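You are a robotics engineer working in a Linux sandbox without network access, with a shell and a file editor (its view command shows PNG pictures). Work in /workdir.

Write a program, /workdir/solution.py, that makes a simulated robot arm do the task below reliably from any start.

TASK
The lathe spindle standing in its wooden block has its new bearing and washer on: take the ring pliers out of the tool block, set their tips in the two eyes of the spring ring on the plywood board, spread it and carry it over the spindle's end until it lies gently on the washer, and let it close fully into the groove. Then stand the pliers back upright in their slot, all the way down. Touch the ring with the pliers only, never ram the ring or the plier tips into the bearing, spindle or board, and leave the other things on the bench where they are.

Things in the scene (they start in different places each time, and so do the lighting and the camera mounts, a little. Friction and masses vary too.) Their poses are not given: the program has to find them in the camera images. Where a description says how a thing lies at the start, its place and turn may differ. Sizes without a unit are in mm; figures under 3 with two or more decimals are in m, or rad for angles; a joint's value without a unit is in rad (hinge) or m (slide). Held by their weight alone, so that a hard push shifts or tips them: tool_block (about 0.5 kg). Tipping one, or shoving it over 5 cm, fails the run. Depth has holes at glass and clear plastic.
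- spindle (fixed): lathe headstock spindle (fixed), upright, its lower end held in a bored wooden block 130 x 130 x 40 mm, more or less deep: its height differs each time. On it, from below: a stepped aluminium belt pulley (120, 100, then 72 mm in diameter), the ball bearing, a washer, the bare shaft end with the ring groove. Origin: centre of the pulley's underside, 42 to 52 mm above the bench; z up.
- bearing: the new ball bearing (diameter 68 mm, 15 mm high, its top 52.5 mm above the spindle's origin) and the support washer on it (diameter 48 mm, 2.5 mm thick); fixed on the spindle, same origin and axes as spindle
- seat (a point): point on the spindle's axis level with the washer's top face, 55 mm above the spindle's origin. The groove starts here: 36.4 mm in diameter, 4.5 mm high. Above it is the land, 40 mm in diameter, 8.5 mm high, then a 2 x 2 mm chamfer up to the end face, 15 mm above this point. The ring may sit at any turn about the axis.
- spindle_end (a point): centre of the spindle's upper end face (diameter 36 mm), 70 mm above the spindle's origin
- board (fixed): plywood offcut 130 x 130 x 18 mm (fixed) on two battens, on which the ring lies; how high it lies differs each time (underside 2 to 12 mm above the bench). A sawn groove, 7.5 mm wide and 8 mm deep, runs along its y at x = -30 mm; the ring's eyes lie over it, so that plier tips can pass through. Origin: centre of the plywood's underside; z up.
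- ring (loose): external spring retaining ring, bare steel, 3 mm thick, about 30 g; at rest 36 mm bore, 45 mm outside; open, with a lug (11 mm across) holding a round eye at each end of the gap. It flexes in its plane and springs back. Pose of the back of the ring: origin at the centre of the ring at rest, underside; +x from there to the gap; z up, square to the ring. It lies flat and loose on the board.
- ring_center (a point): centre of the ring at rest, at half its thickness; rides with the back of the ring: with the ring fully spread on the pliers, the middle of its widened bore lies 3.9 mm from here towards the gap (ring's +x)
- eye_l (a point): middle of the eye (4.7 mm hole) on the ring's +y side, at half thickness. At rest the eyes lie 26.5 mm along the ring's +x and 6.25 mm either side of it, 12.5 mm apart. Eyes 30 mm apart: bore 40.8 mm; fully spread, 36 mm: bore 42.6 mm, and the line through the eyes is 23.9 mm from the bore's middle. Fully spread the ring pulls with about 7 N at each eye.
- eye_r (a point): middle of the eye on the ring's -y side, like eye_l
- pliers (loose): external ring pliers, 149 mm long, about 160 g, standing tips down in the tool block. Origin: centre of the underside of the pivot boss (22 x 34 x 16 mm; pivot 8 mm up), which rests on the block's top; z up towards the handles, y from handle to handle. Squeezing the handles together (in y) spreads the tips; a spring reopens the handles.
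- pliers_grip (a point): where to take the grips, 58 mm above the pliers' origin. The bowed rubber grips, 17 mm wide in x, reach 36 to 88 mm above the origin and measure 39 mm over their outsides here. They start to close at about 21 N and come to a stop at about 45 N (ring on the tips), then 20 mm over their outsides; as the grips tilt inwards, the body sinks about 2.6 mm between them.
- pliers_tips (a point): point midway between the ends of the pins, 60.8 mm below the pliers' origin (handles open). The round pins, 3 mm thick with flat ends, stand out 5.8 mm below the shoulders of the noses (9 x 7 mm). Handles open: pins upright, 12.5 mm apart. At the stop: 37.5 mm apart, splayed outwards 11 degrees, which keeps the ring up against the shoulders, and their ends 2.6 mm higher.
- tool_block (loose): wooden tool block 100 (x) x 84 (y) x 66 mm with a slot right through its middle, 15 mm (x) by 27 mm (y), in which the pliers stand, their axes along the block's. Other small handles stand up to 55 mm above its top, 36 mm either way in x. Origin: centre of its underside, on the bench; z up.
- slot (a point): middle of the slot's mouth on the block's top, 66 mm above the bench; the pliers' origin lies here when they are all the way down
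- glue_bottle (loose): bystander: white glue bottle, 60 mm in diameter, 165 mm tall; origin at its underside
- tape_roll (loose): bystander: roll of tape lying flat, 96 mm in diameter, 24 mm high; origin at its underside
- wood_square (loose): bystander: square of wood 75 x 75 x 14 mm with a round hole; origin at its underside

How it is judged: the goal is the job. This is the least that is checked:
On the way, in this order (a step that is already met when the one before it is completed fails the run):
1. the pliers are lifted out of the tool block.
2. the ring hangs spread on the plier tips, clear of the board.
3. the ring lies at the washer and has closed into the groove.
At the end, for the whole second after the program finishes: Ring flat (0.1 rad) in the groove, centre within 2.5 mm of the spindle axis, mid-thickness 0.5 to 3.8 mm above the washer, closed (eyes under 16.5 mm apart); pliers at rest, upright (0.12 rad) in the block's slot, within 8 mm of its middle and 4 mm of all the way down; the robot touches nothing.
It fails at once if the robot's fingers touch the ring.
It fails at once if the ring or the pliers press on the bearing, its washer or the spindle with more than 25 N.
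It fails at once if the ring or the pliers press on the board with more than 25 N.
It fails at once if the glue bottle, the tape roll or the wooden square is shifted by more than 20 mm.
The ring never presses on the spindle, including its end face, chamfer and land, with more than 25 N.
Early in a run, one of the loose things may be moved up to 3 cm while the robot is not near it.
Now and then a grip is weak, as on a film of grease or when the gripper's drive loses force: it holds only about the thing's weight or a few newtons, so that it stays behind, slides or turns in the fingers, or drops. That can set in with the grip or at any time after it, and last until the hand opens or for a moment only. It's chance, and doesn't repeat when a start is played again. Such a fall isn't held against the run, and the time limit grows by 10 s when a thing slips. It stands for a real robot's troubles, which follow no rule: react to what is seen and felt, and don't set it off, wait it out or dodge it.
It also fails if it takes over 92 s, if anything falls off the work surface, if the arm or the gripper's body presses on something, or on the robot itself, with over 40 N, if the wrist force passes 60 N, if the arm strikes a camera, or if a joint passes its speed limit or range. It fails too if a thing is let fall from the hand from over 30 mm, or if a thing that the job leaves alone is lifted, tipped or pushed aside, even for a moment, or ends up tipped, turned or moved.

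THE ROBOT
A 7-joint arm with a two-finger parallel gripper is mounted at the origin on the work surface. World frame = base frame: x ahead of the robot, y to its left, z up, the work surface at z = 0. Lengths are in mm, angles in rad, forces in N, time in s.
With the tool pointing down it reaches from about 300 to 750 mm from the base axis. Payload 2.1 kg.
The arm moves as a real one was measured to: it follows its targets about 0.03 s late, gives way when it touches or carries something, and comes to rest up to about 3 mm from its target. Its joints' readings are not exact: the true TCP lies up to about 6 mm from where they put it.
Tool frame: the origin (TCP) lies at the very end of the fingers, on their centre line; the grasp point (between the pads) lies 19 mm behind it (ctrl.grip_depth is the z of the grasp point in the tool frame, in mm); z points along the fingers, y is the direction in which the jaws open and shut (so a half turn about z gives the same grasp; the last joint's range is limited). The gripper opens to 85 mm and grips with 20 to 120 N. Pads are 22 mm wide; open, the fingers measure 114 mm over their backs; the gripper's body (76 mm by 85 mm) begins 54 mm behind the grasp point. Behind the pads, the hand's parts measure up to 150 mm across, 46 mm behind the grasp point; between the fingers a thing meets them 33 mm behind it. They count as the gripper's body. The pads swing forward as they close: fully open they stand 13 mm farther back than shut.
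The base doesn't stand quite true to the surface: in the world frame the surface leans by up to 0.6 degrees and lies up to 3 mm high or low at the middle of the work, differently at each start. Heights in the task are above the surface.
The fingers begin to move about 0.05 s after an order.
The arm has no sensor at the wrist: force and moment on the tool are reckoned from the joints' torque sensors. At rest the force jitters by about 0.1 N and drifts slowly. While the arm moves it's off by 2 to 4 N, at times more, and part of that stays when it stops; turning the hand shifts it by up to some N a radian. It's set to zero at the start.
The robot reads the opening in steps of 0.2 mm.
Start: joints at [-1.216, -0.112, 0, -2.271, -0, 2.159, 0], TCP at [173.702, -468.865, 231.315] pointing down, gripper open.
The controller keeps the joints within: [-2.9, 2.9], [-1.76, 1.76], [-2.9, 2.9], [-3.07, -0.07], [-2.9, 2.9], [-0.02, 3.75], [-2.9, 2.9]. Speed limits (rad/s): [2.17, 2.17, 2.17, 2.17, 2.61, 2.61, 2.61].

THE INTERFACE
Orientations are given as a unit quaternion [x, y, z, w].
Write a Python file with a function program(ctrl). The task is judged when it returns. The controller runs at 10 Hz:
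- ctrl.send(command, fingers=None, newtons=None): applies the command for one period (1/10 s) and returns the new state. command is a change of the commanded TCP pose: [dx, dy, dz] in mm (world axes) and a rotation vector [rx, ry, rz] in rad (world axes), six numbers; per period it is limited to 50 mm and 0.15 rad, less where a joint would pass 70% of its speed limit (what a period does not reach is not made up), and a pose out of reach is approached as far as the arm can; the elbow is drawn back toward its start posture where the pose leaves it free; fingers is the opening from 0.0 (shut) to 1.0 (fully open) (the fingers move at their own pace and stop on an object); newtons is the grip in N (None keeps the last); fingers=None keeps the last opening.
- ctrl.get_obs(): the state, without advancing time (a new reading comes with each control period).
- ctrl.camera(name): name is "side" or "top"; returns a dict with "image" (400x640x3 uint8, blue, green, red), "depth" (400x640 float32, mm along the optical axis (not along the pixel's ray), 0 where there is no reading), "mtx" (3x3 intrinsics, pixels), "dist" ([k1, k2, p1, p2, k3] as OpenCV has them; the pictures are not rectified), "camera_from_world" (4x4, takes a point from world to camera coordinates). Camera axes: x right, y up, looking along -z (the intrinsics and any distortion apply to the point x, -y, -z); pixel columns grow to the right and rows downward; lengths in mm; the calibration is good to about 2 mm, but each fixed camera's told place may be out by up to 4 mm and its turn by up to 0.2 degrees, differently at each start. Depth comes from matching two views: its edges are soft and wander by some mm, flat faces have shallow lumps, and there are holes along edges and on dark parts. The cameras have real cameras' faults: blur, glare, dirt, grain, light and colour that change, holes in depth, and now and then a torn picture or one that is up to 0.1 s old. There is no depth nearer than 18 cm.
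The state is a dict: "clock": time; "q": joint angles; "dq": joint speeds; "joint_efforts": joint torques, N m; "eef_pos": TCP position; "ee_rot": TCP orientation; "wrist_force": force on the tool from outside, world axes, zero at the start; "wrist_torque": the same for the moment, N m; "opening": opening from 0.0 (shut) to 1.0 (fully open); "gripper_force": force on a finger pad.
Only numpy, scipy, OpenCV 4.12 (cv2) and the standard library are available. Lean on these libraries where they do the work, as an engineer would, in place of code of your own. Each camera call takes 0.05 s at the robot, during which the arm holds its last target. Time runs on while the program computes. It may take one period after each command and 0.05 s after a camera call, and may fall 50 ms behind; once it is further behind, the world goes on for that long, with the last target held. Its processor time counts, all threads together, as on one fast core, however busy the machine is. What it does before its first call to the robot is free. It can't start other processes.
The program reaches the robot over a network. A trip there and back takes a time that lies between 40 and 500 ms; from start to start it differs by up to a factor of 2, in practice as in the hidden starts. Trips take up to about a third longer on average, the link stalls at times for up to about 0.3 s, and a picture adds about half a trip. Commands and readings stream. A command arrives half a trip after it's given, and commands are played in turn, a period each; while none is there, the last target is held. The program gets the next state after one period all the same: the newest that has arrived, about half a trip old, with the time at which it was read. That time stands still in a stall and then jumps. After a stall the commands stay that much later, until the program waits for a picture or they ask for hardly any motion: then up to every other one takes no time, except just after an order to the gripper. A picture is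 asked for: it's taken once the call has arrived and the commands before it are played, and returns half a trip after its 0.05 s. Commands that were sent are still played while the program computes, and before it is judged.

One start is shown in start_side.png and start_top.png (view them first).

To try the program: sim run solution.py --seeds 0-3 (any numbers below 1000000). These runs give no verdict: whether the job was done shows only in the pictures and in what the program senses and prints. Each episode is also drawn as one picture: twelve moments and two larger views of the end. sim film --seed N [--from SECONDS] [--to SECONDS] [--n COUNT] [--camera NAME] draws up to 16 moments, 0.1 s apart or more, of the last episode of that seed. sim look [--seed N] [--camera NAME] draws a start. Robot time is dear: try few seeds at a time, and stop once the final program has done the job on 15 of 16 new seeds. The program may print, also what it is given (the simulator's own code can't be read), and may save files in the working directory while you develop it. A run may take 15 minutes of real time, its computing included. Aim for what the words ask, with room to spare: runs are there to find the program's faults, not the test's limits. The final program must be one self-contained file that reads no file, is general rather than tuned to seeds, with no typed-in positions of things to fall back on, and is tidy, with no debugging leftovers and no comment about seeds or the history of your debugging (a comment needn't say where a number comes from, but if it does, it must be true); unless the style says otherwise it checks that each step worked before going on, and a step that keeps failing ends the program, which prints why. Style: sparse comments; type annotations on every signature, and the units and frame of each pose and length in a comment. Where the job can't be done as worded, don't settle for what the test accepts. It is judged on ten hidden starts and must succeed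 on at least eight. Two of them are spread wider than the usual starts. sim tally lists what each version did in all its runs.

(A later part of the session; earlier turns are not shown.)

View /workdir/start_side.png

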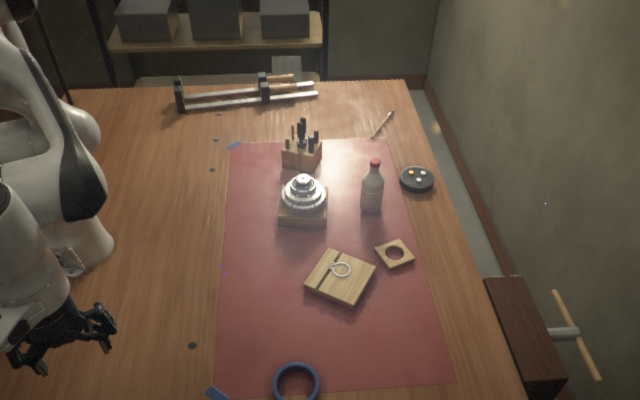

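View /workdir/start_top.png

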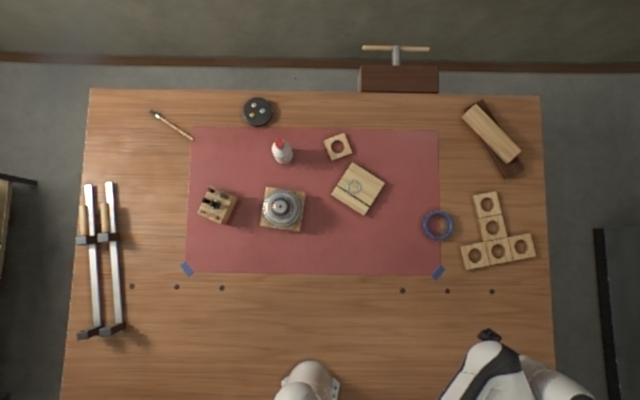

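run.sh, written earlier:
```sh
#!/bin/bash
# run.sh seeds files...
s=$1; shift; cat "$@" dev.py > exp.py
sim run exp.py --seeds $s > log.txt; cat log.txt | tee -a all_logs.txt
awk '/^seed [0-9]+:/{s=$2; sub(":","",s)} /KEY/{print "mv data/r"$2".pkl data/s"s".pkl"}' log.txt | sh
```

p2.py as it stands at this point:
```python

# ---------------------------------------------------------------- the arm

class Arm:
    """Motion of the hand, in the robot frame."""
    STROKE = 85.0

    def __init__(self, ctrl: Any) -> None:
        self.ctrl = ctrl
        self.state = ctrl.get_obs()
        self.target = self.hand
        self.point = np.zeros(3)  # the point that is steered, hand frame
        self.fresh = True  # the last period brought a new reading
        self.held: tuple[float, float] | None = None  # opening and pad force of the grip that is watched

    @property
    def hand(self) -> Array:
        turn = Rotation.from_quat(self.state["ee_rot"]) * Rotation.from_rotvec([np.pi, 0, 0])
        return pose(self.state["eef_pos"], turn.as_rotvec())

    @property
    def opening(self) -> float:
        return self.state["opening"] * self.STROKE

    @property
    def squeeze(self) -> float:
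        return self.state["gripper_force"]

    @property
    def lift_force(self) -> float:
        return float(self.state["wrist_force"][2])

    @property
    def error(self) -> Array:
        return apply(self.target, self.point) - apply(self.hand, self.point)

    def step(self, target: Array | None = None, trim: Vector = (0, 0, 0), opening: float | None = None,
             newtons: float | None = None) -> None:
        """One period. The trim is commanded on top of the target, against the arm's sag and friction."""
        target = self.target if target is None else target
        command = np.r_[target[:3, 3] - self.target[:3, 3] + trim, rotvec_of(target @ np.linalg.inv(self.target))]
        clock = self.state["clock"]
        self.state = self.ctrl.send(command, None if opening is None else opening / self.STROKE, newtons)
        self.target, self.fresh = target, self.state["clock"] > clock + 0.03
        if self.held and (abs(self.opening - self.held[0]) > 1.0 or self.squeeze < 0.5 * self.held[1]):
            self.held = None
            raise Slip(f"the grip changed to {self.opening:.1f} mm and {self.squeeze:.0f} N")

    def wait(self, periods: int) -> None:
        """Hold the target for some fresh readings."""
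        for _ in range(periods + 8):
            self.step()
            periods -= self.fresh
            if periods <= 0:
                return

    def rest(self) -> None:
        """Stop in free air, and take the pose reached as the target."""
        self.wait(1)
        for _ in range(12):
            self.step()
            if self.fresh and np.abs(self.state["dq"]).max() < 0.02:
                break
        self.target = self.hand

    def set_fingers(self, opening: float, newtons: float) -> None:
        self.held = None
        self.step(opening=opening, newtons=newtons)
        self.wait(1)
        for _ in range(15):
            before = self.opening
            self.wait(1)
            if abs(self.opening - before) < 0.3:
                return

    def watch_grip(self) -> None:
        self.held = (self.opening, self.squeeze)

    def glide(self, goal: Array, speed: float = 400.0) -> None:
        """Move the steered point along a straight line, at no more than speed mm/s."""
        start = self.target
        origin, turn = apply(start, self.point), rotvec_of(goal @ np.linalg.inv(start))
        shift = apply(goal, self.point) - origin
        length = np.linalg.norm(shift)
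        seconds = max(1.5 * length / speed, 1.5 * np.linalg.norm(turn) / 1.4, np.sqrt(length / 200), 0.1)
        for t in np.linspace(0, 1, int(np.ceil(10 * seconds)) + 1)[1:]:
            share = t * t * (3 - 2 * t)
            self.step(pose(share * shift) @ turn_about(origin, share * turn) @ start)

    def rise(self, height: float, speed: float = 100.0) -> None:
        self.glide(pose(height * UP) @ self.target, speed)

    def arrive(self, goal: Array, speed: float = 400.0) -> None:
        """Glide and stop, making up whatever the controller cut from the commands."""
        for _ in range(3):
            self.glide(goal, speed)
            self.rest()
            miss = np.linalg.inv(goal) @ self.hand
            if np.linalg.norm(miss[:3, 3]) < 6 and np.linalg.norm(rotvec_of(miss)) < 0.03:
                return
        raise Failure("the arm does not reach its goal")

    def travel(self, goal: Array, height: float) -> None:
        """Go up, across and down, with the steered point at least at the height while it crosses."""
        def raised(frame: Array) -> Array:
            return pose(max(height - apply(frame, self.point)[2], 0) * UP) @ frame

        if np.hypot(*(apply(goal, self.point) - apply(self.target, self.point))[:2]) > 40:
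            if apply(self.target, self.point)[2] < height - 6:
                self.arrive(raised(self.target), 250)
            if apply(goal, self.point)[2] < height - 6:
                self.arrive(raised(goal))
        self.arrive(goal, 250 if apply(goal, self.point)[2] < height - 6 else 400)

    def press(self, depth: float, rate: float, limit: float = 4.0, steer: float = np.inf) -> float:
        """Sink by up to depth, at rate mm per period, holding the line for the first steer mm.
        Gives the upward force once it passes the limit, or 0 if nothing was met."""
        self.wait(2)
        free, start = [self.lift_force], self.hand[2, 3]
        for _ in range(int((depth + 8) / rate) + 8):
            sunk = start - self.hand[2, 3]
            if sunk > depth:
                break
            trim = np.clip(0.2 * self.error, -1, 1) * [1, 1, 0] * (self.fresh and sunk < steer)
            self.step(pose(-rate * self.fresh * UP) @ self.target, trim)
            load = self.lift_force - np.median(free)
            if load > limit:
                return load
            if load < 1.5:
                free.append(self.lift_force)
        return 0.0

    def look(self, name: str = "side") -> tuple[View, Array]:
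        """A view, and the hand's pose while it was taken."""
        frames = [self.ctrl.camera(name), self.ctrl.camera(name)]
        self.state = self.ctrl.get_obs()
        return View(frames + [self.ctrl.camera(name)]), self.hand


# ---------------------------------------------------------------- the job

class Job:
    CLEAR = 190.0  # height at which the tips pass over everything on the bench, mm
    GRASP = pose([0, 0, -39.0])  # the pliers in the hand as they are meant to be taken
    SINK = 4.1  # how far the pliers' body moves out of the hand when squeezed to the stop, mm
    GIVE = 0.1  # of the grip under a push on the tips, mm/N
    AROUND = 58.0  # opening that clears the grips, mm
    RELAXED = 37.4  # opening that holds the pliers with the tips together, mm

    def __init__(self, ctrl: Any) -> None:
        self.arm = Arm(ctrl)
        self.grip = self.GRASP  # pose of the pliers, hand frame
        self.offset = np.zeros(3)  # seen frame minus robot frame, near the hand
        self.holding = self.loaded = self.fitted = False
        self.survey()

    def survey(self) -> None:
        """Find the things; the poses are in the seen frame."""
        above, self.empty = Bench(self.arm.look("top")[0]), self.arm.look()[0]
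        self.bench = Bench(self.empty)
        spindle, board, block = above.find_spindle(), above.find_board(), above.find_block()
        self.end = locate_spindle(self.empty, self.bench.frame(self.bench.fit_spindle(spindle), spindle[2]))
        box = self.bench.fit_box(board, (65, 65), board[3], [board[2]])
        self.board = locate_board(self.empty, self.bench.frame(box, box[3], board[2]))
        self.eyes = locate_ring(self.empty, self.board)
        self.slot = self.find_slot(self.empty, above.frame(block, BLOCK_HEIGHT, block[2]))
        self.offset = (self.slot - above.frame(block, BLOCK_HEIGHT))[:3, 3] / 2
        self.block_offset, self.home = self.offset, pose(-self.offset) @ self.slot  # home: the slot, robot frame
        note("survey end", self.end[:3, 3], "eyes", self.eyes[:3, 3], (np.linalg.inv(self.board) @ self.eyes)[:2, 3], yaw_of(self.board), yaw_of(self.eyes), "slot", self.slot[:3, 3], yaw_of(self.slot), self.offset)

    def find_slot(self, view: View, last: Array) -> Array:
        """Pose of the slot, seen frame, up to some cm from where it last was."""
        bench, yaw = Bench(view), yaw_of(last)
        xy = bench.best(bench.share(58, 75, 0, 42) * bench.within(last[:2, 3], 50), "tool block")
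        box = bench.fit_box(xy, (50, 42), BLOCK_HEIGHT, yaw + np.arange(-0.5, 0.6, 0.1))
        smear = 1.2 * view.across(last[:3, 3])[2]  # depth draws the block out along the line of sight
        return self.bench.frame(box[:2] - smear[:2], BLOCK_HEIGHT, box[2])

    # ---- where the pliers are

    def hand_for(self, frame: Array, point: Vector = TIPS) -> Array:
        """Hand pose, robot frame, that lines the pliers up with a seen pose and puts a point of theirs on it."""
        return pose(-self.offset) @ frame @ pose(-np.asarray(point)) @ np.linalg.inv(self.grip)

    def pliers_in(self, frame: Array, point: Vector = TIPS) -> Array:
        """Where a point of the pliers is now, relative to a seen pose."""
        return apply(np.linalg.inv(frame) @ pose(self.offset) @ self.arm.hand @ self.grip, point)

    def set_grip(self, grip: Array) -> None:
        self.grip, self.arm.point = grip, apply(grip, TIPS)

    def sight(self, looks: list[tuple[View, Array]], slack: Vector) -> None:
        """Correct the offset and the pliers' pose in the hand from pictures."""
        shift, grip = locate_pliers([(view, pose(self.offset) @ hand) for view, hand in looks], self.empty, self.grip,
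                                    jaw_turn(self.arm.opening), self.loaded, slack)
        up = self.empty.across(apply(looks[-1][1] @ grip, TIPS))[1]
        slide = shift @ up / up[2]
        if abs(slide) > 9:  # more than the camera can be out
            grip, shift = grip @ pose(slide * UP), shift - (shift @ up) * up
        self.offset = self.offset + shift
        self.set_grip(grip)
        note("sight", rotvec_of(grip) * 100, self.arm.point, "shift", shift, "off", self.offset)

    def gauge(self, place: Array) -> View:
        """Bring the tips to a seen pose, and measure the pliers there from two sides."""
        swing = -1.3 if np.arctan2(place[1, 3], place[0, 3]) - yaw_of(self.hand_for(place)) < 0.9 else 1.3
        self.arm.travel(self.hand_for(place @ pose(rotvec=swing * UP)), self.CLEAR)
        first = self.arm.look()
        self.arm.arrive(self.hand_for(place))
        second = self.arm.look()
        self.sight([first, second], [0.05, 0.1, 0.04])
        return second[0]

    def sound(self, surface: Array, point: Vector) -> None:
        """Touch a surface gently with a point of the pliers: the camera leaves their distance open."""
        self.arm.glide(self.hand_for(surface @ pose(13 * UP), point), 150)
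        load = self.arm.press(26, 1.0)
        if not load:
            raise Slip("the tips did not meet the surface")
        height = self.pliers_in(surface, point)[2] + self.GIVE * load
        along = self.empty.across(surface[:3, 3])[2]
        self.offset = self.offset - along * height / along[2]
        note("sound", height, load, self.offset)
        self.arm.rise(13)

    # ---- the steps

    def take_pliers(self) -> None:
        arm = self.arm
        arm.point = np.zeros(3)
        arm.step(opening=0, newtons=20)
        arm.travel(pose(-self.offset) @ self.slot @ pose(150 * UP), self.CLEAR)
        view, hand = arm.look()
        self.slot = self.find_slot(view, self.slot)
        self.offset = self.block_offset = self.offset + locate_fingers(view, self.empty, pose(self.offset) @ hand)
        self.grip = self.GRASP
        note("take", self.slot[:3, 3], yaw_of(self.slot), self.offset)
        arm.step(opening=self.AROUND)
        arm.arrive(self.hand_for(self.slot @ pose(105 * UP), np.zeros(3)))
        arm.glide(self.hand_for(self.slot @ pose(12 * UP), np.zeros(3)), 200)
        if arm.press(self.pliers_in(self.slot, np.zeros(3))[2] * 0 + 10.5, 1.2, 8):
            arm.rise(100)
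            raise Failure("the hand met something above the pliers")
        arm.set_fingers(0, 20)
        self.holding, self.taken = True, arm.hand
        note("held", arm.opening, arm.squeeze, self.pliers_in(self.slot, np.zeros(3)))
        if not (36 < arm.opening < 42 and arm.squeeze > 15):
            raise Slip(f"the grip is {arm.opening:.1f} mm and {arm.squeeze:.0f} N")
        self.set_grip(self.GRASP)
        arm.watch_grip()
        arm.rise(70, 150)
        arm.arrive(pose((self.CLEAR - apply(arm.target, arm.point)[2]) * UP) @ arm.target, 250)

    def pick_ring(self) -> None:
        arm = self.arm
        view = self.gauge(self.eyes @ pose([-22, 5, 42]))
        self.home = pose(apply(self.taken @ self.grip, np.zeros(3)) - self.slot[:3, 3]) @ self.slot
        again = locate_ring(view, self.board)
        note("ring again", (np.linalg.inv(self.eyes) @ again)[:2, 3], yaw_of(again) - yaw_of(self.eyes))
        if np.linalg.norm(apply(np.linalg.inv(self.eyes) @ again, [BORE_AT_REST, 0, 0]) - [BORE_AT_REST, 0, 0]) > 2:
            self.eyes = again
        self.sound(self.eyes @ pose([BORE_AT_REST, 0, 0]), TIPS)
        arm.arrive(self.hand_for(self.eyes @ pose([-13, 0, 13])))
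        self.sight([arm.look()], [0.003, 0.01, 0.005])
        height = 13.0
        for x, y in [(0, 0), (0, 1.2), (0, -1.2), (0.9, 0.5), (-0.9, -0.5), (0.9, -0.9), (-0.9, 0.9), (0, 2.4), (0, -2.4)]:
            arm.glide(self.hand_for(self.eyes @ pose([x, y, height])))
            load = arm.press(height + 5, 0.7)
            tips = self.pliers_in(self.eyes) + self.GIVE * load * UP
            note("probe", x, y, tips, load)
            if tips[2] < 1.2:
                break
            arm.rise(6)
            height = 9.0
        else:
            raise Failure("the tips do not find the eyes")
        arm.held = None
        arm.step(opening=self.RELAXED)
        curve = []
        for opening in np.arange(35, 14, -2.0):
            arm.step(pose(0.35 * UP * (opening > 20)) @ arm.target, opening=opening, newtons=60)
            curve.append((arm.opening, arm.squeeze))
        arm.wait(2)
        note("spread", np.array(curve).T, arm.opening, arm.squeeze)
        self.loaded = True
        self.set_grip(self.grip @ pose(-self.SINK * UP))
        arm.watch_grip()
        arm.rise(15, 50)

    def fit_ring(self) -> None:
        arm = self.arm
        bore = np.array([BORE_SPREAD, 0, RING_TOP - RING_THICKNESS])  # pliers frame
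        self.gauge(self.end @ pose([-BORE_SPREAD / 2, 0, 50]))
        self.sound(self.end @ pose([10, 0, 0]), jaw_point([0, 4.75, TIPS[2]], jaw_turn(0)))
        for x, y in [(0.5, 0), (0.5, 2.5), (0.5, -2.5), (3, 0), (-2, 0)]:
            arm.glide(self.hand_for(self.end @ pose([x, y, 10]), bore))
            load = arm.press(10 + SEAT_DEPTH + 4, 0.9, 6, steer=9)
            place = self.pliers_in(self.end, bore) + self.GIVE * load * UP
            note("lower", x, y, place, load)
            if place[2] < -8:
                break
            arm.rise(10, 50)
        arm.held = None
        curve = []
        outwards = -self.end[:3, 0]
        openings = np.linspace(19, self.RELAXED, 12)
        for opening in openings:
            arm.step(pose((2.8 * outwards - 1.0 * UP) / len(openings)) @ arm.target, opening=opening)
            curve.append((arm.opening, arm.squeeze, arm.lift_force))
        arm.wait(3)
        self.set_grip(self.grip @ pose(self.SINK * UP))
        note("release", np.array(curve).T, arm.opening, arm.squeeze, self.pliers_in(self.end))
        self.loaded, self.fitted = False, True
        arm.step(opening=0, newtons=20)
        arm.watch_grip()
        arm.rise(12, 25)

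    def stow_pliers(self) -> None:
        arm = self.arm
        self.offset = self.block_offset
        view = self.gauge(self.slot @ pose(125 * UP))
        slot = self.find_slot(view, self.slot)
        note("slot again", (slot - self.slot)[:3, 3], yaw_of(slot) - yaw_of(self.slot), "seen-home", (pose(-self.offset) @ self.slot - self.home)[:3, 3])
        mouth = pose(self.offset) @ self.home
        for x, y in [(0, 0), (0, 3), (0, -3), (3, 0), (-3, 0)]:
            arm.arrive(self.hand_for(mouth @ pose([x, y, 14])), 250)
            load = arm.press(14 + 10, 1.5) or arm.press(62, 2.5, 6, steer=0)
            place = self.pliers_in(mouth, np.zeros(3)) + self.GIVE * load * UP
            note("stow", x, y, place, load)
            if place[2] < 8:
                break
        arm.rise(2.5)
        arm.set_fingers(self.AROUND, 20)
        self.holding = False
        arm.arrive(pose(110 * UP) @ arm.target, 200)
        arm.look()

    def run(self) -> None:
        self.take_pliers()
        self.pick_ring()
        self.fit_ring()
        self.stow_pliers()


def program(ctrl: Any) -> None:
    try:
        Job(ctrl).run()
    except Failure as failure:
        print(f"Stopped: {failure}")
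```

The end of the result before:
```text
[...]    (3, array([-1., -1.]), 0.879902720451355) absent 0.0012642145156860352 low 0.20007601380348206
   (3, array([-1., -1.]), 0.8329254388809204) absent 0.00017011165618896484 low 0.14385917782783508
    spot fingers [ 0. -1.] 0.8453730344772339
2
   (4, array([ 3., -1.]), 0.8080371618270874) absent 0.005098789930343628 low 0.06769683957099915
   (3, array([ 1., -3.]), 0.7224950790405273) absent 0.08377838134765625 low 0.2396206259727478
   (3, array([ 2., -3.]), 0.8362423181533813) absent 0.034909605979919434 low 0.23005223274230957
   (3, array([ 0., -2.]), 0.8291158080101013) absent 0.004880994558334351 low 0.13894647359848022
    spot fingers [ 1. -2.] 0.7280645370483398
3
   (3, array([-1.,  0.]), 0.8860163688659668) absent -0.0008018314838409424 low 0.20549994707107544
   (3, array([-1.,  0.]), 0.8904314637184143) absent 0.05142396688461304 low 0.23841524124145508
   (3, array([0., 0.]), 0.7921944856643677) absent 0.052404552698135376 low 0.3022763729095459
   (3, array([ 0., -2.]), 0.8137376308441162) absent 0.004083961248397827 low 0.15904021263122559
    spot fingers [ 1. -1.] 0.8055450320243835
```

```bash
cd /workdir; python3 - <<'E'
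s=open('p2.py').read()
s=s.replace('''        """A view, and the hand's pose while it was taken."""
        frames = [self.ctrl.camera(name), self.ctrl.camera(name)]
        self.state = self.ctrl.get_obs()
        return''','''        """A view, and the pose of the hand, at rest in free air, while it was taken."""
        frames = [self.ctrl.camera(name), self.ctrl.camera(name)]
        self.state = self.ctrl.get_obs()
        self.target = self.hand
        return''')
a=s.index('    # ---- the steps')
s=s[:a]+'''    # ---- the steps

    def look_at_block(self) -> View:
        """From above the block: update the slot, and check that the pliers stand in it."""
        view = self.arm.look()[0]
        bench = Bench(view)
        self.slot = self.find_slot(bench, self.slot)
        handles = bench.find_handles(self.slot)
        note("handles", handles)
        if handles is None or np.hypot(*handles[:2]) > 14 or handles[2] > 82:
            raise Failure("the pliers are not standing in the block")
        return view

    def take_pliers(self) -> None:
        arm = self.arm
        self.grip, self.offset, arm.point = self.GRASP, self.block_offset, np.zeros(3)
        arm.step(opening=0, newtons=20)
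        arm.travel(pose(-self.offset) @ self.slot @ pose(150 * UP), self.CLEAR)
        if arm.opening > 1:
            arm.set_fingers(0, 20)
        view = self.look_at_block()
        self.offset = self.block_offset = self.offset + locate_fingers(view, self.empty, pose(self.offset) @ arm.hand)
        note("take", self.slot[:3, 3], yaw_of(self.slot), self.offset)
        arm.step(opening=self.AROUND)
        arm.glide(self.hand_for(self.slot @ pose(65 * UP), ORIGIN), 200)
        if not arm.press(0, 1) and arm.press(self.pliers_in(self.slot, ORIGIN)[2] - 14, 6, 9) or arm.press(self.pliers_in(self.slot, ORIGIN)[2] - 1.5, 1.5, 9):
            arm.rise(100)
            raise Failure("the hand met something above the pliers")
        arm.set_fingers(0, 20)
        self.set_grip(self.GRASP)
        self.holding, self.trusted, self.taken = True, True, arm.hand
        self.home = pose(-self.offset) @ self.slot
        note("held", arm.opening, arm.squeeze, self.pliers_in(self.slot, ORIGIN))
        if not (36 < arm.opening < 42 and arm.squeeze > 15):
            raise Slip(f"the grip is {arm.opening:.1f} mm and {arm.squeeze:.0f} N")
        arm.watch_grip()
        arm.arrive(pose((self.CLEAR - apply(arm.target, arm.point)[2]) * UP) @ arm.target, 180)
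        print(f"{arm.state['clock']:5.1f} s: pliers lifted out, grips {arm.opening:.1f} mm apart")

    def pick_ring(self) -> None:
        view = self.gauge(self.eyes @ pose([-22, 5, 42]))
        moved = np.linalg.inv(self.GRASP) @ self.grip
        if np.linalg.norm(rotvec_of(moved)) > 0.12 or abs(moved[2, 3]) > 8:
            raise Slip("the pliers have shifted in the fingers")
        self.home[:3, 3] = apply(self.taken @ self.grip, ORIGIN)
        for attempt in range(2):
            if attempt:
                self.arm.arrive(self.hand_for(self.eyes @ pose([-22, 5, 42])))
                view = self.arm.look()[0]
            again = locate_ring(view, self.board)
            note("ring again", (np.linalg.inv(self.eyes) @ again)[:2, 3], yaw_of(again) - yaw_of(self.eyes))
            if attempt or np.linalg.norm((again - self.eyes) @ [BORE_AT_REST, 0, 0, 1]) > 1.5:
                self.eyes = again
            self.sound(self.eyes @ pose([BORE_AT_REST, 0, 0]), TIPS)
            if self.enter_eyes():
                if self.spread(0.35):
                    self.arm.rise(15, 50)
                    return
                self.relax(ORIGIN)
            self.arm.rise(12, 50)
        raise Failure("the tips do not get into the eyes")

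    def enter_eyes(self) -> bool:
        """Lower the tips where the eyes are seen and, while they land on the lugs, around there."""
        arm = self.arm
        arm.arrive(self.hand_for(self.eyes @ pose([-13, 0, 13])))
        self.sight([arm.look()], [0.003, 0.01, 0.005])
        right = self.empty.across(self.eyes[:3, 3])[0]
        away = np.cross(UP, right)  # the direction in which the camera is least sure
        height = 13.0
        for x, y in [(0, 0), (0, 1.1), (0, -1.1), (0.9, 0), (-0.9, 0), (0, 2.2), (0, -2.2)]:
            arm.glide(self.hand_for(pose(x * right + y * away) @ self.eyes @ pose(height * UP)))
            load = arm.press(height + 6, 0.7)
            tips = self.pliers_in(self.eyes) + self.GIVE * load * UP
            note("probe", x, y, tips, load)
            if tips[2] < RING_THICKNESS / 2:
                print(f"{arm.state['clock']:5.1f} s: tips {RING_THICKNESS - tips[2]:.1f} mm into the eyes")
                return load > 0
            arm.rise(6)
            height = 9.0
        return False

    def spread(self, lift: float) -> bool:
        """Squeeze the handles to their stop, rising by lift mm per period; tells whether the ring resisted."""
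        arm = self.arm
        arm.held, start = None, arm.opening
        arm.step(opening=start - 0.6)
        curve = []
        for opening in np.r_[np.arange(start - 2.5, 14, -2.0), [14] * 3]:
            arm.step(pose(lift * (opening > 20) * UP) @ arm.target, opening=opening, newtons=60)
            curve.append((arm.opening, arm.squeeze))
        arm.wait(1)
        self.set_grip(self.grip @ pose(self.SINK * (jaw_turn(start) - jaw_turn(0)) / jaw_turn(0) * UP))
        note("spread", np.array(curve).T, arm.opening, arm.squeeze)
        if not (15 < arm.opening < 20 and arm.squeeze > 45):
            raise Slip(f"squeezing ends at {arm.opening:.1f} mm and {arm.squeeze:.0f} N")
        openings, forces = np.array(sorted(curve)).T
        force = np.interp(22, openings, forces)
        self.loaded = force > 39.5  # at this opening the pliers' own spring takes about 35 N
        print(f"{arm.state['clock']:5.1f} s: handles squeezed, {force:.0f} N at 22 mm: {'ring on' if self.loaded else 'no ring'}")
        arm.watch_grip()
        return self.loaded

    def relax(self, shift: Array) -> bool:
        """Let the handles open while the hand moves by shift (mm, robot frame); tells whether they followed all the way."""
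        arm = self.arm
        arm.held = None
        curve = []
        for opening in np.r_[np.linspace(19, self.RELAXED, 12), [self.RELAXED] * 3]:
            arm.step(pose(shift / 15) @ arm.target, opening=opening)
            curve.append((arm.opening, arm.squeeze, arm.lift_force))
            if arm.squeeze < 14:
                break
        else:
            arm.wait(1)
        note("release", np.array(curve).T, arm.opening, arm.squeeze, self.pliers_in(self.end))
        followed = arm.squeeze >= 14
        if not followed:
            arm.set_fingers(0, 20)
        self.set_grip(self.grip @ pose(self.SINK * (jaw_turn(0) - jaw_turn(arm.opening)) / jaw_turn(0) * UP))
        arm.step(opening=0, newtons=20)
        arm.watch_grip()
        return followed

    def lower_ring(self) -> None:
        """Bring the ring down over the spindle's end until it lies on the washer."""
        arm = self.arm
        bore = np.array([BORE_SPREAD, 0, RING_TOP - RING_THICKNESS])  # middle of the ring's underside, pliers frame
        # The ring's back is held the least firmly, so it gets a little more of the clearance.
        for x, y in [(0.5, 0), (0.5, 2.5), (0.5, -2.5), (3, 0), (-2, 0)]:
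            arm.glide(self.hand_for(self.end @ pose([x, y, 10]), bore))
            load = arm.press(10 + SEAT_DEPTH + 4, 0.9, 6, steer=9)
            depth = -self.pliers_in(self.end, bore)[2] - self.GIVE * load
            if load and 5 < depth < SEAT_DEPTH - 1.8:  # rubbing on the land
                load += arm.press(SEAT_DEPTH, 0.6, 4, steer=0)
                depth = -self.pliers_in(self.end, bore)[2] - self.GIVE * load
            note("lower", x, y, self.pliers_in(self.end, bore), depth, load)
            if not load:
                raise Slip("the ring did not meet the washer")
            if depth > SEAT_DEPTH - 1.8:
                print(f"{arm.state['clock']:5.1f} s: ring on the washer, {depth:.1f} mm below the spindle's end")
                return
            arm.rise(max(depth, 0) + 10, 15)
        raise Failure("the ring does not go over the spindle")

    def fit_ring(self) -> None:
        arm = self.arm
        self.gauge(self.end @ pose([-BORE_SPREAD / 2, 0, 50]))
        self.sound(self.end @ pose([10, 0, 0]), jaw_point([0, 4.75, TIPS[2]], jaw_turn(0)))
        self.lower_ring()
        for _ in range(3):
            arm.rise(1)
            # As the ring closes its eyes move out from the axis. If it is caught on the land, it holds the handles back.
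            if self.relax((BORE_SPREAD - BORE_AT_REST - 0.6) * self.end[:3, 0]):
                break
            self.spread(0.2)
            arm.press(4, 0.5, steer=0)
        else:
            raise Failure("the ring does not close into the groove")
        self.loaded, self.fitted = False, True
        print(f"{arm.state['clock']:5.1f} s: ring closed, grips back at {arm.opening:.1f} mm and {arm.squeeze:.0f} N")
        arm.rise(12, 25)

    def stow_pliers(self) -> None:
        arm = self.arm
        self.offset = self.block_offset
        view = self.gauge(self.slot @ pose(125 * UP))
        slot = self.find_slot(Bench(view), self.slot)
        note("slot again", (slot - self.slot)[:3, 3], yaw_of(slot) - yaw_of(self.slot), "seen-home", (pose(-self.offset) @ self.slot - self.home)[:3, 3])
        mouth = pose(self.offset) @ self.home
        if np.linalg.norm((slot - self.slot)[:3, 3]) > 3.5 or abs(yaw_of(slot) - yaw_of(self.slot)) > 0.08:
            mouth, self.slot = slot @ np.linalg.inv(self.slot) @ mouth, slot
        for x, y in [(0, 0), (0, 3), (0, -3), (2.5, 0), (-2.5, 0)]:
            arm.arrive(self.hand_for(mouth @ pose([x, y, 16])), 250)
            load = arm.press(16 + 8, 2.0) or arm.press(68, 3.0, 6, steer=0)
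            height = self.pliers_in(mouth, ORIGIN)[2]
            note("stow", x, y, self.pliers_in(mouth, ORIGIN), load)
            if height < 14:
                break
            arm.glide(self.hand_for(mouth @ pose([x, y, 10])), 100)
        else:
            raise Failure("the pliers do not go into the slot")
        arm.rise(load / 3)
        self.let_go()
        self.look_at_block()
        print(f"{arm.state['clock']:5.1f} s: pliers standing in the block")

    def let_go(self) -> None:
        arm = self.arm
        arm.set_fingers(self.AROUND, 20)
        self.holding = False
        arm.arrive(pose(110 * UP) @ arm.target, 250)

    def recover(self) -> None:
        """After a slip, find out what is still in the hand."""
        arm = self.arm
        arm.held = None
        arm.rest()
        arm.set_fingers(0, 60 if self.loaded else 20)
        note("recover", arm.opening, arm.squeeze)
        if arm.opening < 8:
            self.holding = self.loaded = False
        elif self.loaded and arm.squeeze > 45:
            arm.set_fingers(26, 60)
            self.set_grip(self.grip @ pose(self.SINK * (jaw_turn(0) - jaw_turn(arm.opening)) / jaw_turn(0) * UP))
            if not self.spread(0):
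                self.relax(ORIGIN)
        else:
            self.loaded = self.trusted = False
            inside = self.pliers_in(pose(self.offset) @ self.home)
            if np.hypot(*inside[:2]) < 8 and inside[2] < -8:  # still in the slot
                arm.press(inside[2] - TIPS[2] + 2, 3.0, 6, steer=0)
                self.let_go()

    def run(self) -> None:
        for _ in range(4):
            try:
                if self.holding and not self.trusted:
                    self.stow_pliers()
                if not self.holding and not self.fitted:
                    self.take_pliers()
                if not self.loaded and not self.fitted:
                    self.pick_ring()
                if not self.fitted:
                    self.fit_ring()
                if self.holding:
                    self.stow_pliers()
                else:
                    self.look_at_block()
                return
            except Slip as slip:
                print(f"{self.arm.state['clock']:5.1f} s: slip: {slip}")
                self.recover()
        raise Failure("the pliers keep slipping")


def program(ctrl: Any) -> None:
    try:
        Job(ctrl).run()
    except Failure as failure:
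        print(f"Stopped: {failure}")
'''
s=s.replace('''self.find_slot(self.empty, above''','''self.find_slot(self.bench, above''').replace('''    def find_slot(self, view: View, last: Array) -> Array:''','''    def find_slot(self, bench: Bench, last: Array) -> Array:''').replace('''        bench, yaw = Bench(view), yaw_of(last)
''','').replace("yaw + np.arange(-0.5","yaw_of(last) + np.arange(-0.5").replace("1.2 * view.across","1.2 * self.empty.across")
s=s.replace("self.holding = self.loaded = self.fitted = False\n        self.survey","self.holding = self.trusted = self.loaded = self.fitted = False\n        self.survey")
s=s.replace('''        if not arm.press(0, 1) and arm.press(self.pliers_in(self.slot, ORIGIN)[2] - 14, 6, 9) or arm.press(self.pliers_in(self.slot, ORIGIN)[2] - 1.5, 1.5, 9):
''','''        arm.glide(self.hand_for(self.slot @ pose(13 * UP), ORIGIN), 150)
        if arm.press(11.5, 1.3, 9):
''').replace('''        arm.glide(self.hand_for(self.slot @ pose(65 * UP), ORIGIN), 200)
''','''        arm.glide(self.hand_for(self.slot @ pose(85 * UP), ORIGIN), 200)
''')
open('p2.py','w').write(s)
s=open('p1.py').read()
s=s.replace("UP = np","ORIGIN = np.zeros(3)\nUP = np")
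open('p1.py','w').write(s)
E
./run.sh 4-7 p1.py p2.py | grep -v "^ *\[" 
```

```text
seed 4: ran (65.17 s, 1.9 s of it while the program computed)
  peaks (forces smoothed over 0.04 s; joint_speed as a share of its limit): {'wrist_N': 10.16, 'joint_speed': 0.71}
  printed:
    0.6 survey end [ 640.03 -234.61  119.19] eyes [490.94 -91.47  30.28] [-29.07 -18.78] -0.457 -0.461 slot [649.78 169.74  66.71] -0.062 [-1.19 -1.35  1.55]
    5.9 handles [-3.69 -2.23 74.27]
    5.9 spot fingers [-2.  0.] 0.893
    5.9 take [650.29 169.57  66.7 ] -0.052 [-5.53 -1.51  0.74]
    9.1 held 38.274 22.046 [ 0.45 -0.56 -0.43]
     10.9 s: pliers lifted out, grips 38.3 mm apart
    18.1 spot 3 [-1. -1.] 0.883
    18.1 sight [-5.3  -0.09  2.76] [  0.01  -6.29 -99.63] shift [0.77 3.33 2.98] off [-4.76  1.82  3.71]
    18.1 ring again [ 0.14 -0.17] 0.008
    20.9 sound 1.222 6.209 [-4.79  2.85  2.49]
    22.2 spot 3 [0. 0.] 0.922
    22.2 sight [-5.34 -0.1   2.73] [  0.03  -6.34 -99.63] shift [-0.27 -0.34 -0.28] off [-5.06  2.51  2.21]
    25.8 probe 0 0 [ 0.86  0.08 -2.94] 5.27
     25.8 s: tips 5.9 mm into the eyes
    27.4 spread [[37.39 35.85 33.87 31.89 29.92 27.94 25.96 24.2  22.22 20.68 18.26 18.04 18.04 18.04]
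     27.4 s: handles squeezed, 46 N at 22 mm: ring on
    33.8 spot 3 [1. 0.] 0.804
    33.8 sight [-5.32  1.29 -1.08] [  -0.86   -6.5  -103.72] shift [ 2.26 -0.15  0.11] off [-2.81  2.36  2.32]
    37.0 sound -1.494 4.362 [-2.99  1.2   3.81]
    41.6 lower 0.5 0 [  1.13  -0.07 -15.68] 15.066 6.087
     41.6 s: ring on the washer, 15.1 mm below the spindle's end
    43.3 release [[18.04 19.14 20.9  22.44 24.2  25.74 27.5  29.04 30.8  32.55 34.09 35.85 37.39 37.39 37.39]
     43.4 s: ring closed, grips back at 37.4 mm and 23 N
    51.8 spot 3 [ 0. -2.] 0.868
    51.8 sight [-5.24  1.52 -1.9 ] [ -1.51  -6.19 -99.7 ] shift [0.06 2.51 3.39] off [-5.47  1.    4.13]
    51.8 slot again [-0.18 -0.29  0.  ] 0.008 seen-home [-0.24  1.13 -3.04]
    56.9 stow 0 0 [ 1.45 -0.08 -0.96] 8.584
    58.8 handles [-1.44 -3.77 74.81]
     58.8 s: pliers standing in the block
    58.8 END
    KEY 19683
seed 5: ran (67.48 s, 1.95 s of it while the program computed)
  peaks (forces smoothed over 0.04 s; joint_speed as a share of its limit): {'wrist_N': 10.21, 'joint_speed': 0.55}
  printed:
    0.7 survey end [404.28 361.64 125.4 ] eyes [ 496.69 -306.88   22.38] [-28.84   8.41] -0.641 -0.629 slot [575.38 -73.09  67.01] -0.254 [-1.02  0.1   2.14]
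    5.1 handles [ 2.02 -4.2  76.92]
    5.1 spot fingers [-1. -1.] 0.801
    5.1 take [574.9  -72.7   67.01] -0.241 [-3.17  1.62  3.61]
    8.3 held 38.054 21.339 [ 0.3  -0.45  0.09]
     10.1 s: pliers lifted out, grips 38.1 mm apart
    17.3 spot 3 [ 1. -1.] 0.676
    17.3 sight [-2.36 -1.01  1.93] [  1.17  -2.79 -99.76] shift [2.   2.37 1.56] off [-1.17  3.99  5.17]
    17.3 ring again [0.04 0.1 ] -0.006
    19.8 sound 2.506 4.716 [-1.13  5.53  2.66]
    21.2 spot 3 [ 0. -1.] 0.744
    21.2 sight [-2.39 -1.49  1.89] [  1.74  -2.82 -99.75] shift [-0.19  0.44  0.29] off [-1.32  5.98  2.95]
    24.7 probe 0 0 [ 0.74 -0.11 -2.51] 4.052
     24.7 s: tips 5.5 mm into the eyes
    26.3 spread [[37.39 36.07 34.09 32.11 30.14 28.16 26.4  24.42 22.44 20.46 18.7  17.38 17.38 17.38]
     26.3 s: handles squeezed, 42 N at 22 mm: ring on
    36.9 spot 4 [1. 0.] 0.77
    36.9 sight [-2.74  1.77  1.46] [  -1.9    -3.37 -103.83] shift [-3.91 -0.92 -0.91] off [-5.23  5.06  2.04]
    40.0 sound -2.068 4.041 [-5.02  1.97  4.11]
    44.4 lower 0.5 0 [  1.06   0.12 -15.27] 14.631 6.403
     44.4 s: ring on the washer, 14.6 mm below the spindle's end
    46.1 release [[17.38 19.14 20.9  22.44 24.2  25.74 27.5  29.04 30.8  32.55 34.09 35.85 37.39 37.39 37.39]
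     46.2 s: ring closed, grips back at 37.4 mm and 22 N
    54.6 spot 3 [ 0. -2.] 0.857
    54.6 sight [-1.77  1.97  2.71] [ -1.56  -2.11 -99.85] shift [0.1  1.44 1.54] off [-3.08  3.06  5.15]
    54.6 slot again [ 0.39 -0.34 -0.  ] -0.019 seen-home [-0.49  0.51 -1.63]
    59.7 stow 0 0 [ 1.93 -0.93 -0.26] 7.826
    61.9 handles [ 3.35 -3.81 76.06]
     61.9 s: pliers standing in the block
    61.9 END
    KEY 23712
seed 6: ran (67.91 s, 1.77 s of it while the program computed)
  peaks (forces smoothed over 0.04 s; joint_speed as a share of its limit): {'wrist_N': 9.57, 'joint_speed': 0.57}
  printed:
    0.7 survey end [619.37 285.09 113.93] eyes [ 594.26 -259.18   28.58] [-28.9   -2.87] -0.238 -0.288 slot [498.88 102.94  69.26] 0.343 [ 2.62  2.25 -0.05]
    5.3 handles [-1.57  0.12 74.11]
    5.3 spot fingers [ 0. -2.] 0.712
    5.3 take [499.11 102.84  69.26] 0.326 [2.58 3.61 1.78]
    8.6 held 38.054 21.785 [ 0.24 -0.76 -0.9 ]
     10.4 s: pliers lifted out, grips 38.1 mm apart
    18.5 spot 3 [ 0. -2.] 0.833
    18.5 sight [-2.62  0.29  1.81] [ -0.47  -3.12 -99.76] shift [0.3  3.7  2.73] off [2.89 7.32 4.51]
    18.5 ring again [-0.12 -0.22] 0.006
    21.5 sound 2.098 4.93 [3.09 8.75 2.41]
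    23.0 spot 3 [ 0. -1.] 0.867
    23.0 sight [-2.64 -0.49  2.01] [  0.46  -3.13 -99.76] shift [-0.79  0.27  0.14] off [2.3  9.01 2.55]
    26.7 probe 0 0 [ 0.65 -0.03 -2.3 ] 4.078
     26.7 s: tips 5.3 mm into the eyes
    28.3 spread [[38.05 37.39 36.07 34.09 32.11 30.14 28.16 26.4  24.42 22.44 20.46 18.7  17.6  17.6 ]
     28.3 s: handles squeezed, 43 N at 22 mm: ring on
    38.6 spot 3 [-1.  0.] 0.862
    38.6 sight [-2.77  1.39 -0.7 ] [  -2.26   -3.4  -103.84] shift [-1.35 -0.57 -0.97] off [0.95 8.44 1.58]
    41.4 sound 0.271 4.188 [0.98 8.81 1.31]
    46.0 lower 0.5 0 [  1.03  -0.01 -15.08] 14.411 6.742
     46.0 s: ring on the washer, 14.4 mm below the spindle's end
    47.7 release [[17.6  17.6  19.14 20.9  22.44 24.2  25.74 27.5  29.04 30.8  32.55 34.09 35.85 37.39 37.39]
     47.8 s: ring closed, grips back at 37.4 mm and 23 N
    54.3 spot 3 [-1. -2.] 0.872
    54.3 sight [-2.27  1.24 -2.38] [ -1.7   -2.69 -99.85] shift [-1.58  1.89  2.49] off [1.01 5.5  4.27]
    54.3 slot again [-0.3  -0.56  0.  ] -0.017 seen-home [ 0.91  0.3  -1.62]
    59.9 stow 0 0 [ 1.38 -0.39 -0.4 ] 6.926
    62.0 handles [ 0.57 -1.49 74.45]
     62.0 s: pliers standing in the block
    62.0 END
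    KEY 40347
seed 7: ran (61.39 s, 1.91 s of it while the program computed)
  peaks (forces smoothed over 0.04 s; joint_speed as a share of its limit): {'wrist_N': 10.85, 'joint_speed': 0.57}
  printed:
    0.7 survey end [634.82 136.82 122.68] eyes [429.97  64.67  22.5 ] [-30.13   6.66] 0.452 0.391 slot [ 562.51 -123.93   67.95] -0.219 [-1.77  1.72  1.9 ]
    4.8 handles [ 0.69 -4.23 75.86]
    4.8 spot fingers [ 0. -1.] 0.8
    4.8 take [ 562.67 -124.22   67.95] -0.218 [-2.13  2.15  2.32]
    8.0 held 38.054 21.552 [ 0.2  -0.47  0.11]
      9.8 s: pliers lifted out, grips 38.1 mm apart
    16.4 spot 3 [ 0. -1.] 0.871
    16.4 sight [-2.03 -1.38 -5.91] [  2.09  -2.46 -99.76] shift [-1.41  1.08  1.3 ] off [-3.54  3.23  3.62]
    16.4 ring again [-0.02  0.27] -0.008
    19.3 sound 0.965 4.259 [-3.59  4.24  2.66]
    20.6 spot 3 [0. 0.] 0.921
    20.6 sight [-2.07 -0.93 -6.05] [  1.55  -2.5  -99.77] shift [ 0.29 -0.05 -0.08] off [-3.29  4.19  2.58]
    24.2 probe 0 0 [ 1.04 -0.2  -2.46] 5.158
     24.2 s: tips 5.5 mm into the eyes
    25.8 spread [[37.39 36.07 34.09 32.11 30.14 28.16 26.4  24.42 22.44 20.46 18.48 17.38 17.38 17.38]
     25.8 s: handles squeezed, 42 N at 22 mm: ring on
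    32.5 spot 3 [0. 0.] 0.856
    32.5 sight [-2.25  1.57 -1.87] [  -0.63   -2.78 -103.85] shift [-0.46 -0.58 -0.84] off [-3.76  3.61  1.74]
    35.5 sound -1.28 4.847 [-3.97  2.02  3.02]
    39.8 lower 0.5 0 [  0.79  -0.14 -15.24] 14.617 6.221
     39.8 s: ring on the washer, 14.6 mm below the spindle's end
    41.5 release [[17.38 19.14 20.9  22.44 24.2  25.74 27.5  29.26 30.8  32.55 34.09 35.85 37.39 37.39 37.39]
     41.6 s: ring closed, grips back at 37.4 mm and 22 N
    48.9 spot 3 [ 0. -1.] 0.904
    48.9 sight [-1.79  2.74 -0.33] [ -1.33  -2.17 -99.82] shift [0.73 0.91 0.98] off [-1.39  3.06  3.3 ]
    48.9 slot again [-0.08 -0.17 -0.  ] 0.004 seen-home [-1.82  1.05 -1.1 ]
    54.0 stow 0 0 [ 1.82 -0.86 -0.35] 10.115
    56.0 handles [ 2.82 -4.23 75.76]
     56.0 s: pliers standing in the block
    56.0 END
    KEY 25091
seed 4 drawn, picture: /workdir/pics/film_21_4.png
seed 5 drawn, picture: /workdir/pics/film_21_5.png
seed 6 drawn, picture: /workdir/pics/film_21_6.png
seed 7 drawn, picture: /workdir/pics/film_21_7.png
4 run
```

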